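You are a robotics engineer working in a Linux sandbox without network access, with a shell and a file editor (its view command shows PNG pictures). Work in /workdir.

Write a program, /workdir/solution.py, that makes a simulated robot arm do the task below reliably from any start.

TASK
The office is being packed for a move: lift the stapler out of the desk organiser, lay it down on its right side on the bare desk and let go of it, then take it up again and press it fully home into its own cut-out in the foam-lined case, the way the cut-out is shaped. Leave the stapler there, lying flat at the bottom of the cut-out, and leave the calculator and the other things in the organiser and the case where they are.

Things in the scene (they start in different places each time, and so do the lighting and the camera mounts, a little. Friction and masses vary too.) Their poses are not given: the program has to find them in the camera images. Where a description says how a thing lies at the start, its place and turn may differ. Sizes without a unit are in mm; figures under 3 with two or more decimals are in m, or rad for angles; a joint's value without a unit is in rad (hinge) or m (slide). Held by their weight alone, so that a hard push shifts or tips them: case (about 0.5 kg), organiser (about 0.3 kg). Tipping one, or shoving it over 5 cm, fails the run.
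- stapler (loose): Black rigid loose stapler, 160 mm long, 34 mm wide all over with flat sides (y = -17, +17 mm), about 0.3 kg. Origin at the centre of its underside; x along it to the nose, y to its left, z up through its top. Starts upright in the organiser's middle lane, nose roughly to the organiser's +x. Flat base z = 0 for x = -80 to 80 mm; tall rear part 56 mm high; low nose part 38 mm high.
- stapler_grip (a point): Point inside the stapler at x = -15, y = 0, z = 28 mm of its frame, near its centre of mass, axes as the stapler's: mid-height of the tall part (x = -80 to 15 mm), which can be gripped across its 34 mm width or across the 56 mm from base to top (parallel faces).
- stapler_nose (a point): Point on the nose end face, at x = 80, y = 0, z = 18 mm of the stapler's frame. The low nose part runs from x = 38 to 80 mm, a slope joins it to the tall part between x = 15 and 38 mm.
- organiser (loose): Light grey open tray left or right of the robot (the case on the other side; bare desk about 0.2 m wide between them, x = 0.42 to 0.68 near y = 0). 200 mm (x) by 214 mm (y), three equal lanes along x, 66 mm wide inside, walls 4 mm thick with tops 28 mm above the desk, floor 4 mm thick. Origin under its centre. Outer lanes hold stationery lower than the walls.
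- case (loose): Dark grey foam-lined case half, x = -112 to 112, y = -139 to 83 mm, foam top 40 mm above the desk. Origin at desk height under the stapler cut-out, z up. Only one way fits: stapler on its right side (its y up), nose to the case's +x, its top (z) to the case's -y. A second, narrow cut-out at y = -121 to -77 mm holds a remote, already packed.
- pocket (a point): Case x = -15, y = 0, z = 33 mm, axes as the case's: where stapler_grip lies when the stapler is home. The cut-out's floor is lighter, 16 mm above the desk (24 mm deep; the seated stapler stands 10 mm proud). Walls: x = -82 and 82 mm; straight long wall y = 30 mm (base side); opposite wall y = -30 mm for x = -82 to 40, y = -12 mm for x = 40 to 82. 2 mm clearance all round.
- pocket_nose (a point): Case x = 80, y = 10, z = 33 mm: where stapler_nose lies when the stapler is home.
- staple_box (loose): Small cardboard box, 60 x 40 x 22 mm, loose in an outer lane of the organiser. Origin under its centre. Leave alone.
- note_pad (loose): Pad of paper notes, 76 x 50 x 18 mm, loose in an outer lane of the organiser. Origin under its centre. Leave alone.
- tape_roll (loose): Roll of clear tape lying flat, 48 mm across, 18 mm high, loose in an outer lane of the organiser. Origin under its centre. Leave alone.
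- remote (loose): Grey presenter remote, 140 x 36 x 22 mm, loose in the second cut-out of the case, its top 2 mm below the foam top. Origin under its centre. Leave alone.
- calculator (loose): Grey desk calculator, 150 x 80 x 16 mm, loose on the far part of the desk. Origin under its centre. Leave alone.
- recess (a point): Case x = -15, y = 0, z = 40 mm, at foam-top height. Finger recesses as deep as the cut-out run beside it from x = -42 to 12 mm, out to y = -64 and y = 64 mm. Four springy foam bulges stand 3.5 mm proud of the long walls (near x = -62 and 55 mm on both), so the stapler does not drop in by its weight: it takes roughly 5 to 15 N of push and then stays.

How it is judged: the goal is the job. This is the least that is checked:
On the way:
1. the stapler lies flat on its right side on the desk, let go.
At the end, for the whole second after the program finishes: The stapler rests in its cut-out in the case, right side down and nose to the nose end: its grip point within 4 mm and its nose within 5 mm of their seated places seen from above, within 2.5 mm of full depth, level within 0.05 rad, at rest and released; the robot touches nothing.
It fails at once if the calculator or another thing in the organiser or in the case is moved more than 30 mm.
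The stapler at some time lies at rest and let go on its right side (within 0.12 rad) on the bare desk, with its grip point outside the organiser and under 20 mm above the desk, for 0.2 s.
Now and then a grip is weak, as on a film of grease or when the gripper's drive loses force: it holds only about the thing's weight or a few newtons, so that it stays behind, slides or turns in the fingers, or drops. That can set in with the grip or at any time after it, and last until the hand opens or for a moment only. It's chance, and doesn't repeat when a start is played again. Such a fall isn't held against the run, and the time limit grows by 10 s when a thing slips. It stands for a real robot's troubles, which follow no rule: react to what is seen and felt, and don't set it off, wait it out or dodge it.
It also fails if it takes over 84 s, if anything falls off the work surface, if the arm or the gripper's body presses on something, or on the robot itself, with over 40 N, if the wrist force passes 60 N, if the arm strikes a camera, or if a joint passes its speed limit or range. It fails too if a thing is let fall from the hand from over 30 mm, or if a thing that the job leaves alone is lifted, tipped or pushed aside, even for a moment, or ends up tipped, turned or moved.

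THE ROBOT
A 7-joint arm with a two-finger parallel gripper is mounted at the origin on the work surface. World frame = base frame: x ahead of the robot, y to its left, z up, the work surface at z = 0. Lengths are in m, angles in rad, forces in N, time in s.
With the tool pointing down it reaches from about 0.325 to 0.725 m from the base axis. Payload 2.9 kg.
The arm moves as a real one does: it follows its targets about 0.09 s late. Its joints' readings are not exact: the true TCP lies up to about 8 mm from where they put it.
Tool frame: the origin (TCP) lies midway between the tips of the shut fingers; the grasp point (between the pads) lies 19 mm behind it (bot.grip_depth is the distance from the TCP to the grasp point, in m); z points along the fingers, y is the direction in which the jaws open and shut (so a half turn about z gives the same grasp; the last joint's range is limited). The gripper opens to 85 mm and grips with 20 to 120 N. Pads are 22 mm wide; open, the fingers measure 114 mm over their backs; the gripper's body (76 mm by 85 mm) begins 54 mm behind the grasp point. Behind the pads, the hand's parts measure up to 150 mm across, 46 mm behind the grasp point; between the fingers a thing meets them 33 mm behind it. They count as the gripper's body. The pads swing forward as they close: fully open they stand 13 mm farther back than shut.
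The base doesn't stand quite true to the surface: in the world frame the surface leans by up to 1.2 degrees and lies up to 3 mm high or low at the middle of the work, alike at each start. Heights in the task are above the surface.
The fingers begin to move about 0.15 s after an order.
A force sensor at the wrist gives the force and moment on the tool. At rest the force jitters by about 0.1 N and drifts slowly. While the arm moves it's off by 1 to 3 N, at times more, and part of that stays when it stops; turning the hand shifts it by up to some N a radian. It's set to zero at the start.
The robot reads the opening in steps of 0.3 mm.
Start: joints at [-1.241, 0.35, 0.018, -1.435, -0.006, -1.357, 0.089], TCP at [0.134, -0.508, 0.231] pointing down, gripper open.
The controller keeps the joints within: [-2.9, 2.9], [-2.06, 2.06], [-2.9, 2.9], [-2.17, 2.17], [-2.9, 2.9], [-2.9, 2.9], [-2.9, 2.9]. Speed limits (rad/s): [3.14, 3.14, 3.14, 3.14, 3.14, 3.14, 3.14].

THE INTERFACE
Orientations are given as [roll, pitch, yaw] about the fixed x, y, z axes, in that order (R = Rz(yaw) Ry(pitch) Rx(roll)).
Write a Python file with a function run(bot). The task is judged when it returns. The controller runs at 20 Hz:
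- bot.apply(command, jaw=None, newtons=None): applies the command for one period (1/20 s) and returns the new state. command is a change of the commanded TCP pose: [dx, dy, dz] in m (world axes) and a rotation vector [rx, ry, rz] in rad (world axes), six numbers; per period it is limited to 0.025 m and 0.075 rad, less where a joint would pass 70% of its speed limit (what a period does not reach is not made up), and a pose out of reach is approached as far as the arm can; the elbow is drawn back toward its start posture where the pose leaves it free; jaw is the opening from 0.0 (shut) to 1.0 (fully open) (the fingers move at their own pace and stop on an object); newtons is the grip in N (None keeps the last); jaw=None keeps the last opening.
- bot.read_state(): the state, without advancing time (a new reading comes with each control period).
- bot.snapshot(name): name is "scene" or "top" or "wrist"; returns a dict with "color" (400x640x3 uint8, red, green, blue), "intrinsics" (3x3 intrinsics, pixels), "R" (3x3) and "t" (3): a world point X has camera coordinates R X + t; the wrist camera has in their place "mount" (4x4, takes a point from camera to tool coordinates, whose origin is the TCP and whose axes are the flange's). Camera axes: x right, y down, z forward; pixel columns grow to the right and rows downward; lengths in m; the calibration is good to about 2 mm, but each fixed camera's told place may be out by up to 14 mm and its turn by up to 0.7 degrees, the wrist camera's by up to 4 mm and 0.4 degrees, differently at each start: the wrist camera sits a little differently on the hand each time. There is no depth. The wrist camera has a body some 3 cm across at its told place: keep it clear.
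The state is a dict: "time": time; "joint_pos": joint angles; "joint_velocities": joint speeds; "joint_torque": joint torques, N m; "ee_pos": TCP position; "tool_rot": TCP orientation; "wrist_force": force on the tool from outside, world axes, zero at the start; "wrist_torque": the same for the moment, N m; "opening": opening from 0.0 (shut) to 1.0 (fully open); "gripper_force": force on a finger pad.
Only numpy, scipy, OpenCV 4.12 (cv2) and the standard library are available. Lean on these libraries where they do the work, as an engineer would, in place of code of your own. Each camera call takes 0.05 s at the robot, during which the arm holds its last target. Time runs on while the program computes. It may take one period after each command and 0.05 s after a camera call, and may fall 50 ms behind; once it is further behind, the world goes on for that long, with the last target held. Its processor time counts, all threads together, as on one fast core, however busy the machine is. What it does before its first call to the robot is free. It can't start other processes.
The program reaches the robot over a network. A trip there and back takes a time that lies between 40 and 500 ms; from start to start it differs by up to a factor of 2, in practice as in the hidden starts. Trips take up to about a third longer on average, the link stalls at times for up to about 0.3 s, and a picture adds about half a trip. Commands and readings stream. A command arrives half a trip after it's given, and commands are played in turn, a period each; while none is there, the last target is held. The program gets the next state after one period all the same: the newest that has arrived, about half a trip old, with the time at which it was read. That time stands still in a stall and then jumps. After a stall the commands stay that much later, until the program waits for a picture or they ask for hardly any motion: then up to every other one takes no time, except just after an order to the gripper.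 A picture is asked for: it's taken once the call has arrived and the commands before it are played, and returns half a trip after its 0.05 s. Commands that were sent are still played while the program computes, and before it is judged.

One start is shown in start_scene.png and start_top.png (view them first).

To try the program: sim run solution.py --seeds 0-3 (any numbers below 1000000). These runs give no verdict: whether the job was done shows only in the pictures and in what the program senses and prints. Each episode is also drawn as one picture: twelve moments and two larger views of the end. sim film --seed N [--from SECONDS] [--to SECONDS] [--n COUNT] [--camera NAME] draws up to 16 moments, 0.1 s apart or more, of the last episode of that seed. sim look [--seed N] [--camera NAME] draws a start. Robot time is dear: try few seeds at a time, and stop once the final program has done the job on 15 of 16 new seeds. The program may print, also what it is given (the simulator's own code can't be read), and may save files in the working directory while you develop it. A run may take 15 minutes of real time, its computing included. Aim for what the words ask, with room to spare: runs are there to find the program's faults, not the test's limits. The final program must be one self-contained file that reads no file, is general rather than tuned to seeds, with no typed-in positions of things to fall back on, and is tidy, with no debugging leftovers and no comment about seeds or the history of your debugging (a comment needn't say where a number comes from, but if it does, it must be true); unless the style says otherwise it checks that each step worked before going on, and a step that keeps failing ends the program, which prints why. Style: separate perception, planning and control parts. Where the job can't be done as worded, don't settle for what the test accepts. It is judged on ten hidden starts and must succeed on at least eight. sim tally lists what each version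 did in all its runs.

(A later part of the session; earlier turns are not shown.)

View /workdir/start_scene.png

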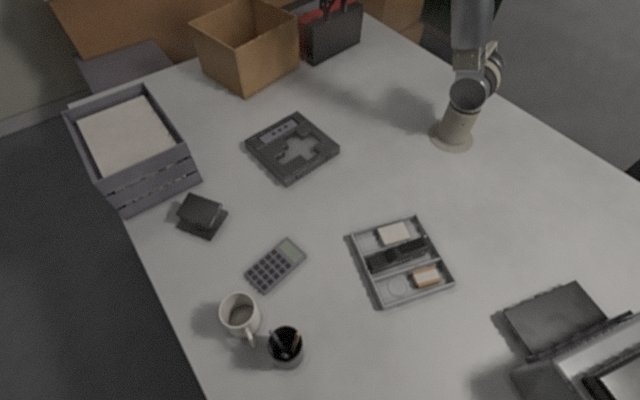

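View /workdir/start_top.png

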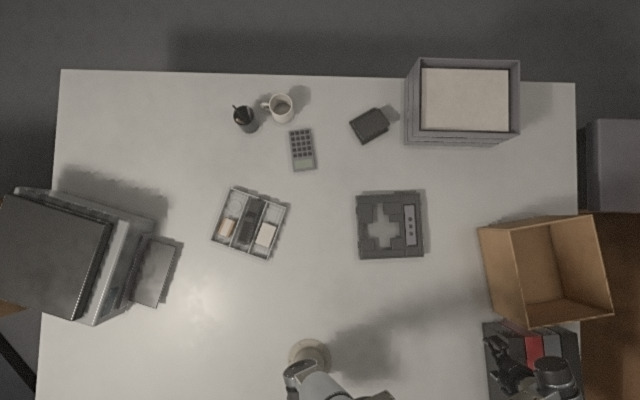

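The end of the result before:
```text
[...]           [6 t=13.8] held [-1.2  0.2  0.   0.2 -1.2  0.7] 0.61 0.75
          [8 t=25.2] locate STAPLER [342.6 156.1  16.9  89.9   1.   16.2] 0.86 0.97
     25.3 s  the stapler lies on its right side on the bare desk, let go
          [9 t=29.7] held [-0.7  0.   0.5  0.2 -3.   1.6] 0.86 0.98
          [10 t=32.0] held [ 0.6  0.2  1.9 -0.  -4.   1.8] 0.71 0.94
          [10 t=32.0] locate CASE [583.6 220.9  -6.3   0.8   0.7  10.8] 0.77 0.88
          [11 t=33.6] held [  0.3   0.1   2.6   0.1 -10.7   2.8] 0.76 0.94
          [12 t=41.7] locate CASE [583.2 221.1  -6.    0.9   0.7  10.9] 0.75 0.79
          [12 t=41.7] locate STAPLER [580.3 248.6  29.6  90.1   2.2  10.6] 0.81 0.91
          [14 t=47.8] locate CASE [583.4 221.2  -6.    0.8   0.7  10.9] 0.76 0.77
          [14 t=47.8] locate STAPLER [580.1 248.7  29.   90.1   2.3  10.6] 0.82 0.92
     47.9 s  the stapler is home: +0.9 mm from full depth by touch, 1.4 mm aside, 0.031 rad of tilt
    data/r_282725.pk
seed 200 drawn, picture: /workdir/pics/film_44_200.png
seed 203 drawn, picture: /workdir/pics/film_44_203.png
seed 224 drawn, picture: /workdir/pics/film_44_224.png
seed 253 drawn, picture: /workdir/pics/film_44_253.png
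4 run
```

```bash
cd /workdir && cat tr.py ov2.py; python3 tr.py data/r_283245.pk 33.3 45 3; python3 ov2.py data/r_283245.pk 9 10 11 12 13 15
```

View /workdir/m.png

```text
import sys,pickle,numpy as np
np.set_printoptions(precision=1,suppress=True,linewidth=170)
R=pickle.load(open(sys.argv[1],'rb'));a,b=map(float,sys.argv[2:4]);k=int(sys.argv[4]) if len(sys.argv)>4 else 2
c=np.zeros(6)
for i,(d,j,s) in enumerate(R['states']):
    if a<=s['time']<=b:
        c+=d
        if i%k==0: print(f"{s['time']:.2f}",c[:3]*1e3,s['ee_pos']*1e3,'F',s['wrist_force'],'M',s['wrist_torque']*100,f"gap {s['opening']*85:.1f} gf {s['gripper_force']:.1f}",j and round(j*85))
from ov import *
def panel2(R,i,k=1.5):
    v=Scene.view_of(R['pics'][i][1],np.eye(4));items=[];seen=set()
    for j,nm,eye,free,T,a,sc,su in R['fits']:
        if j==i and i>1 and nm not in seen and nm!='pads':
            seen.add(nm);items.append((v.variant(eye=eye,free=np.unpackbits(free).reshape(400,640)),getattr(S,nm),T,-1 if nm[0]=='O' else 0 if nm[0]=='S' else 1))
    I=draw(v,items,k)[:int(340*k)].copy();cv2.putText(I,f"{i} t={R['pics'][i][2]['time']:.1f}",(5,20),0,.7,(255,0,0),2);return I
out=[]
for a in sys.argv[1:]:
    if a.endswith('pk'): R=pickle.load(open(a,'rb'))
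    else: out.append(panel2(R,int(a)))
tile(out,2)
33.60 [-1.3 -3.  -1. ] [ 461.3 -167.1   54.8] F [ 0.2 -0.6 -3.1] M [0.4 0.7 0.5] gap 54.4 gf 74.2 None
33.75 [-1.4 -3.  -3.6] [ 460.4 -168.2   54.7] F [ 0.4 -0.4 -2.5] M [-2.1 -2.8  1. ] gap 54.4 gf 74.2 None
33.90 [-1.3 -3.2 -5.6] [ 459.6 -170.7   52.1] F [ 0.2 -0.6 -3.3] M [-3.6  1.1 -0.8] gap 54.4 gf 74.2 None
34.05 [-1.3 -3.  -7.8] [ 460.4 -170.8   49.7] F [ 0.4 -0.4 -3. ] M [-0.7 -0.2  0.1] gap 54.4 gf 74.2 None
34.19 [ -1.5  -2.9 -10.5] [ 460.7 -170.6   47.4] F [ 0.2 -0.7 -3.4] M [-0.1 -0.9  0.2] gap 54.4 gf 74.2 None
34.35 [ -1.8  -2.8 -12.9] [ 461.4 -170.4   44.9] F [-0.1 -0.6 -2.9] M [-0.5  0.3  0.5] gap 54.4 gf 74.2 None
34.50 [ -2.2  -2.7 -15. ] [ 462.1 -170.6   42.9] F [ 0.2 -0.7 -2.5] M [0.7 0.4 0.3] gap 54.4 gf 74.2 None
34.64 [ -2.4  -2.6 -16.3] [ 462.1 -170.7   41.8] F [-3.5  0.9  4.5] M [12.1  8.5  4.3] gap 54.4 gf 75.0 None
34.80 [ -2.4  -2.6 -17.6] [ 461.8 -170.7   40.7] F [-4.6  1.1  7.8] M [16.2 22.1 -0.3] gap 54.4 gf 75.2 None
34.95 [ -2.4  -2.6 -18.4] [ 462.  -170.2   39.7] F [-5.8  1.8 13. ] M [17.5 21.1 -0.6] gap 54.4 gf 75.9 None
35.10 [ -2.4  -2.6 -18.9] [ 461.9 -170.2   39.5] F [-6.7  2.2 18.7] M [24.9 35.7 -0.3] gap 54.4 gf 76.5 None
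35.24 [ -2.4  -2.6 -19.3] [ 461.9 -170.3   39.1] F [-6.   2.5 19.7] M [26.6 31.5 -0.5] gap 54.4 gf 76.7 None
35.40 [ -2.4  -2.6 -19.8] [ 461.8 -170.2   38.6] F [-5.4  2.1 20.1] M [25.9 25.5  0.2] gap 54.4 gf 76.9 None
35.54 [ -2.4  -2.6 -20.1] [ 461.6 -170.2   38.2] F [-5.2  1.8 19. ] M [26.6 24.1 -0.8] gap 54.4 gf 76.8 None
35.70 [ -2.5  -2.6 -20.8] [ 461.5 -170.2   37.5] F [-5.4  2.2 19.1] M [18.9 10.3  0.1] gap 54.4 gf 76.8 None
35.85 [ -2.5  -2.6 -21.7] [ 461.3 -170.1   36.5] F [-5.7  2.1 16.6] M [17.2  7.9  0.5] gap 54.4 gf 76.7 None
36.00 [ -2.5  -2.6 -22.2] [ 461.1 -170.1   35.6] F [-6.   2.2 16. ] M [22.4  9.8 -2.4] gap 54.4 gf 76.7 None
36.15 [ -2.5  -2.6 -23.5] [ 461.  -170.1   34.9] F [-5.8  2.1 16.1] M [22.5 21.2 -4. ] gap 54.4 gf 76.7 None
36.30 [ -2.5  -2.6 -24.5] [ 460.8 -170.    33.8] F [-6.7  2.7 16.4] M [27.9 29.6 -4.6] gap 54.4 gf 76.9 None
36.45 [ -2.5  -2.6 -25.5] [ 460.6 -170.    32.9] F [-7.2  2.9 16.4] M [31.3 44.8 -5.2] gap 54.4 gf 77.0 None
36.60 [ -2.5  -2.6 -26.4] [ 460.4 -169.9   31.8] F [-7.1  2.7 14.6] M [36.2 58.4 -3.7] gap 54.4 gf 77.0 None
36.75 [ -2.5  -2.6 -27.3] [ 460.2 -169.8   30.7] F [-8.2  2.6 14.9] M [37.7 69.4 -5.7] gap 54.4 gf 77.2 None
36.90 [ -2.5  -2.6 -28.3] [ 460.1 -169.8   29.8] F [-8.8  3.4 15.7] M [41.8 79.9 -6.3] gap 54.4 gf 77.4 None
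37.04 [ -2.5  -2.6 -28.8] [ 460.1 -169.8   29.7] F [-10.3   4.2  23.6] M [ 61.8 107.   -9. ] gap 54.4 gf 78.2 None
37.20 [ -2.5  -2.6 -25.3] [ 460.1 -169.8   29.7] F [-9.4  3.5 22.5] M [ 55.1  88.7 -14.6] gap 54.4 gf 78.3 None
37.34 [ -2.5  -2.6 -24.1] [ 460.1 -169.8   29.7] F [-7.7  2.8 20.4] M [ 45.3  60.9 -13.6] gap 54.4 gf 78.2 70
37.50 [ -2.5  -2.6 -24.1] [ 460.1 -169.7   29.3] F [-0.2 -1.6  2.9] M [-8.9 -5.1 -3.6] gap 56.0 gf 1.0 70
37.58 [ -2.5  -2.6 -24.1] [ 460.3 -170.    29.4] F [-0.4 -2.1  2.5] M [-10.4   0.3   0. ] gap 66.4 gf 0.0 70
37.79 [ -2.5  -2.6 -24.1] [ 459.6 -170.2   29. ] F [ 0.5 -0.6  0.7] M [-0.2 -1.6 -0. ] gap 70.1 gf 0.0 70
37.94 [ -2.5  -2.6 -20.8] [ 458.8 -169.7   29. ] F [ 0.  -0.4  0.6] M [1.1 1.9 0.3] gap 70.1 gf 0.0 None
38.07 [-2.5 -2.6 -8.7] [ 458.9 -169.7   29.2] F [ 0.5 -0.3  0.4] M [-0.7 -1.9  0. ] gap 70.1 gf 0.0 None
38.25 [-2.5 -2.6 10.7] [ 458.8 -169.7   31.4] F [ 0.6 -0.2 -0.1] M [-0.1 -0.3 -0.6] gap 70.1 gf 0.0 None
38.40 [-2.5 -2.6 25.8] [ 459.2 -169.9   42.3] F [0.  0.1 0.4] M [ 0.2 -0.1  0.5] gap 70.1 gf 0.0 None
38.55 [-2.5 -2.6 31.8] [ 459.8 -170.    61.1] F [-0.  -0.5  0.7] M [-0.3  0.4 -0.5] gap 70.1 gf 0.0 None
38.70 [-2.4 -2.7 32.3] [ 460.1 -170.    77.9] F [ 0.6 -0.8  0.9] M [-0.7  1.3  0.5] gap 70.1 gf 0.0 85
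38.85 [-1.8 -2.8 33.4] [ 459.9 -170.    85.6] F [ 0.  -0.8  0.7] M [-1.   0.  -0.3] gap 70.1 gf 0.0 85
39.00 [-0.7 -2.9 35.3] [ 459.6 -170.    86.7] F [ 0.1 -0.6  0.2] M [-0.6  0.3 -0.3] gap 70.1 gf 0.0 85
39.15 [ 0.1 -3.1 36.7] [ 460.1 -170.1   87.5] F [ 0.2 -0.5  0.1] M [-0.6 -0.2 -0.3] gap 84.9 gf 0.0 85
39.30 [ 0.3 -3.1 37.1] [ 461.2 -170.3   89.4] F [ 0.3 -0.2  0.5] M [-0.5 -0.9  0.3] gap 84.9 gf 0.0 85
39.45 [ 0.3 -3.1 37.1] [ 462.1 -170.5   91.1] F [ 0.1 -0.5  0.5] M [-0.4  0.4  0.4] gap 84.9 gf 0.0 None
39.80 [ 0.3 -3.1 37.1] [ 462.5 -170.4   91.8] F [ 0.2 -0.7  0.7] M [ 0.3  0.2 -0.2] gap 84.9 gf 0.0 None
39.95 [ 0.5 -3.2 36.1] [ 462.5 -170.4   91.8] F [ 0.2 -0.5  0.4] M [-0.4 -0.2  0.2] gap 84.9 gf 0.0 35
40.09 [ 1.2 -3.4 32.4] [ 462.5 -170.5   91.8] F [ 0.4 -0.5  0.4] M [-0.6  0.4 -0. ] gap 77.2 gf 0.0 35
40.25 [ 2.3 -3.7 26.9] [ 464.1 -170.8   90.5] F [-0.2 -0.3  0.8] M [0.3 0.4 0. ] gap 55.1 gf 0.0 35
40.40 [ 3.4 -4.1 21.3] [ 466.5 -171.3   84.7] F [ 0.3 -0.2  0.2] M [ 0.6  1.4 -0.7] gap 35.4 gf 0.0 35
40.55 [ 4.5 -4.4 15.7] [ 467.5 -171.6   78.1] F [ 0.3 -0.5  0.9] M [1.3 1.4 1. ] gap 35.1 gf 0.0 35
40.70 [ 5.5 -4.7 10.6] [ 467.4 -172.    71.4] F [ 0.1 -0.6  0.7] M [ 0.9  0.5 -0.6] gap 35.1 gf 0.0 35
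40.85 [ 6.1 -4.9  7.8] [ 467.6 -172.7   65.8] F [ 0.  -0.7  0.4] M [-0.6  0.6  0.4] gap 35.1 gf 0.0 35
41.00 [ 6.2 -4.9  7.4] [ 468.2 -172.6   62.7] F [-0.2 -0.7  0. ] M [0.5 0.4 0.7] gap 35.1 gf 0.0 None
41.15 [ 6.2 -4.9  7.4] [ 468.3 -172.6   62.1] F [-0.1 -0.5  0.5] M [0.8 0.2 1.1] gap 35.1 gf 0.0 None
41.46 [ 6.3 -4.8  6.4] [ 468.4 -172.3   62. ] F [ 0.3 -0.5  0.3] M [ 0.2 -0.1  0.3] gap 35.1 gf 0.0 None
41.61 [ 6.2 -4.8  3.4] [ 468.7 -172.4   61.3] F [ 0.5 -0.9  0.7] M [ 0.2 -2.2 -0.2] gap 35.1 gf 0.0 None
41.77 [ 6.2 -4.8  1.3] [ 468.5 -172.5   59.4] F [-2.2  1.  12.3] M [19.1 44.8 -0.1] gap 35.1 gf 6.1 None
41.92 [ 6.2 -4.8  0.9] [ 468.6 -172.5   59.1] F [-5.9  2.5 24.1] M [ 45.3 109.   -1.8] gap 35.1 gf 12.2 None
42.07 [ 6.2 -4.8  1.9] [ 468.6 -172.6   59.1] F [-7.1  2.7 26.9] M [ 52.1 126.7  -1. ] gap 35.1 gf 13.5 None
42.22 [ 6.3 -4.8  5.4] [ 468.6 -172.6   59.1] F [-6.5  2.5 26.1] M [ 45.9 121.2  -1.5] gap 35.1 gf 13.2 None
42.37 [ 6.3 -4.8  7.6] [ 468.6 -172.5   59.1] F [-3.8  1.6 24.2] M [29.8 66.2 -0.6] gap 35.1 gf 12.0 None
42.52 [ 6.3 -4.8 15.2] [ 468.4 -172.5   59.4] F [ 0.1 -0.4 12.2] M [-5.8 -5.9 -0.2] gap 35.1 gf 6.1 None
42.66 [ 6.3 -4.8 25.6] [ 464. -171.   62.] F [-2.1  0.1  0.2] M [ 5.7 18.7  0.5] gap 35.1 gf 0.0 None
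42.82 [ 6.3 -4.8 31.4] [ 466.8 -171.3   75.6] F [ 0.5 -0.4  0.8] M [-0.9 -0.4  0.5] gap 35.1 gf 0.0 None
42.97 [ 6.2 -4.8 32.2] [ 468.1 -171.4   83.9] F [ 0.2 -0.8  1.2] M [ 0.2 -0.9  0.9] gap 35.1 gf 0.0 85
43.12 [ 5.8 -4.6 32.6] [ 468.2 -171.7   86.1] F [ 0.4 -0.7  0.8] M [ 0.   0.4 -0.1] gap 35.1 gf 0.0 85
43.27 [ 4.7 -4.2 33.3] [ 468.1 -171.7   86.9] F [ 0.3 -0.4  0.5] M [-0.8  0.6  0.1] gap 50.7 gf 0.0 85
43.42 [ 3.3 -3.7 34.3] [ 468.4 -171.7   88.6] F [-0.1 -0.6  0.5] M [0.5 1.4 0.9] gap 72.0 gf 0.0 85
43.57 [ 2.  -3.3 35.2] [ 468.4 -171.7   90.4] F [ 0.7 -0.8  0.7] M [-1.3 -1.1 -0. ] gap 84.9 gf 0.0 85
43.72 [ 0.6 -2.8 36.2] [ 465.7 -171.    90.6] F [ 0.3 -0.7  0.1] M [-1.   0.9  1.1] gap 84.9 gf 0.0 85
43.87 [-0.5 -2.4 37. ] [ 463.6 -170.4   91.1] F [ 0.4 -0.6  0.5] M [ 0.1 -0.1  0.4] gap 84.9 gf 0.0 85
44.02 [-0.9 -2.2 37.3] [ 462.1 -169.9   91.7] F [ 0.1 -0.8  0.4] M [-0.3  0.7 -0.3] gap 84.9 gf 0.0 85
44.11 [-0.9 -2.2 37.3] [ 461.6 -169.8   91.9] F [ 0.2 -0.6  0.3] M [-1.2  0.7  0.1] gap 84.9 gf 0.0 None
44.32 [-0.9 -2.2 37.3] [ 461.3 -169.7   92. ] F [ 0.3 -0.5  0.4] M [-0.2  0.1  0.4] gap 84.9 gf 0.0 None
44.62 [-0.9 -2.2 37.3] [ 461.2 -169.8   91.9] F [ 0.2 -0.5  0.3] M [-0.7 -0.1  0.2] gap 84.9 gf 0.0 None
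44.77 [-0.9 -2.2 37.3] [ 461.2 -169.8   91.9] F [ 0.2 -0.7  0.3] M [0.4 0.2 0. ] gap 84.9 gf 0.0 None
```

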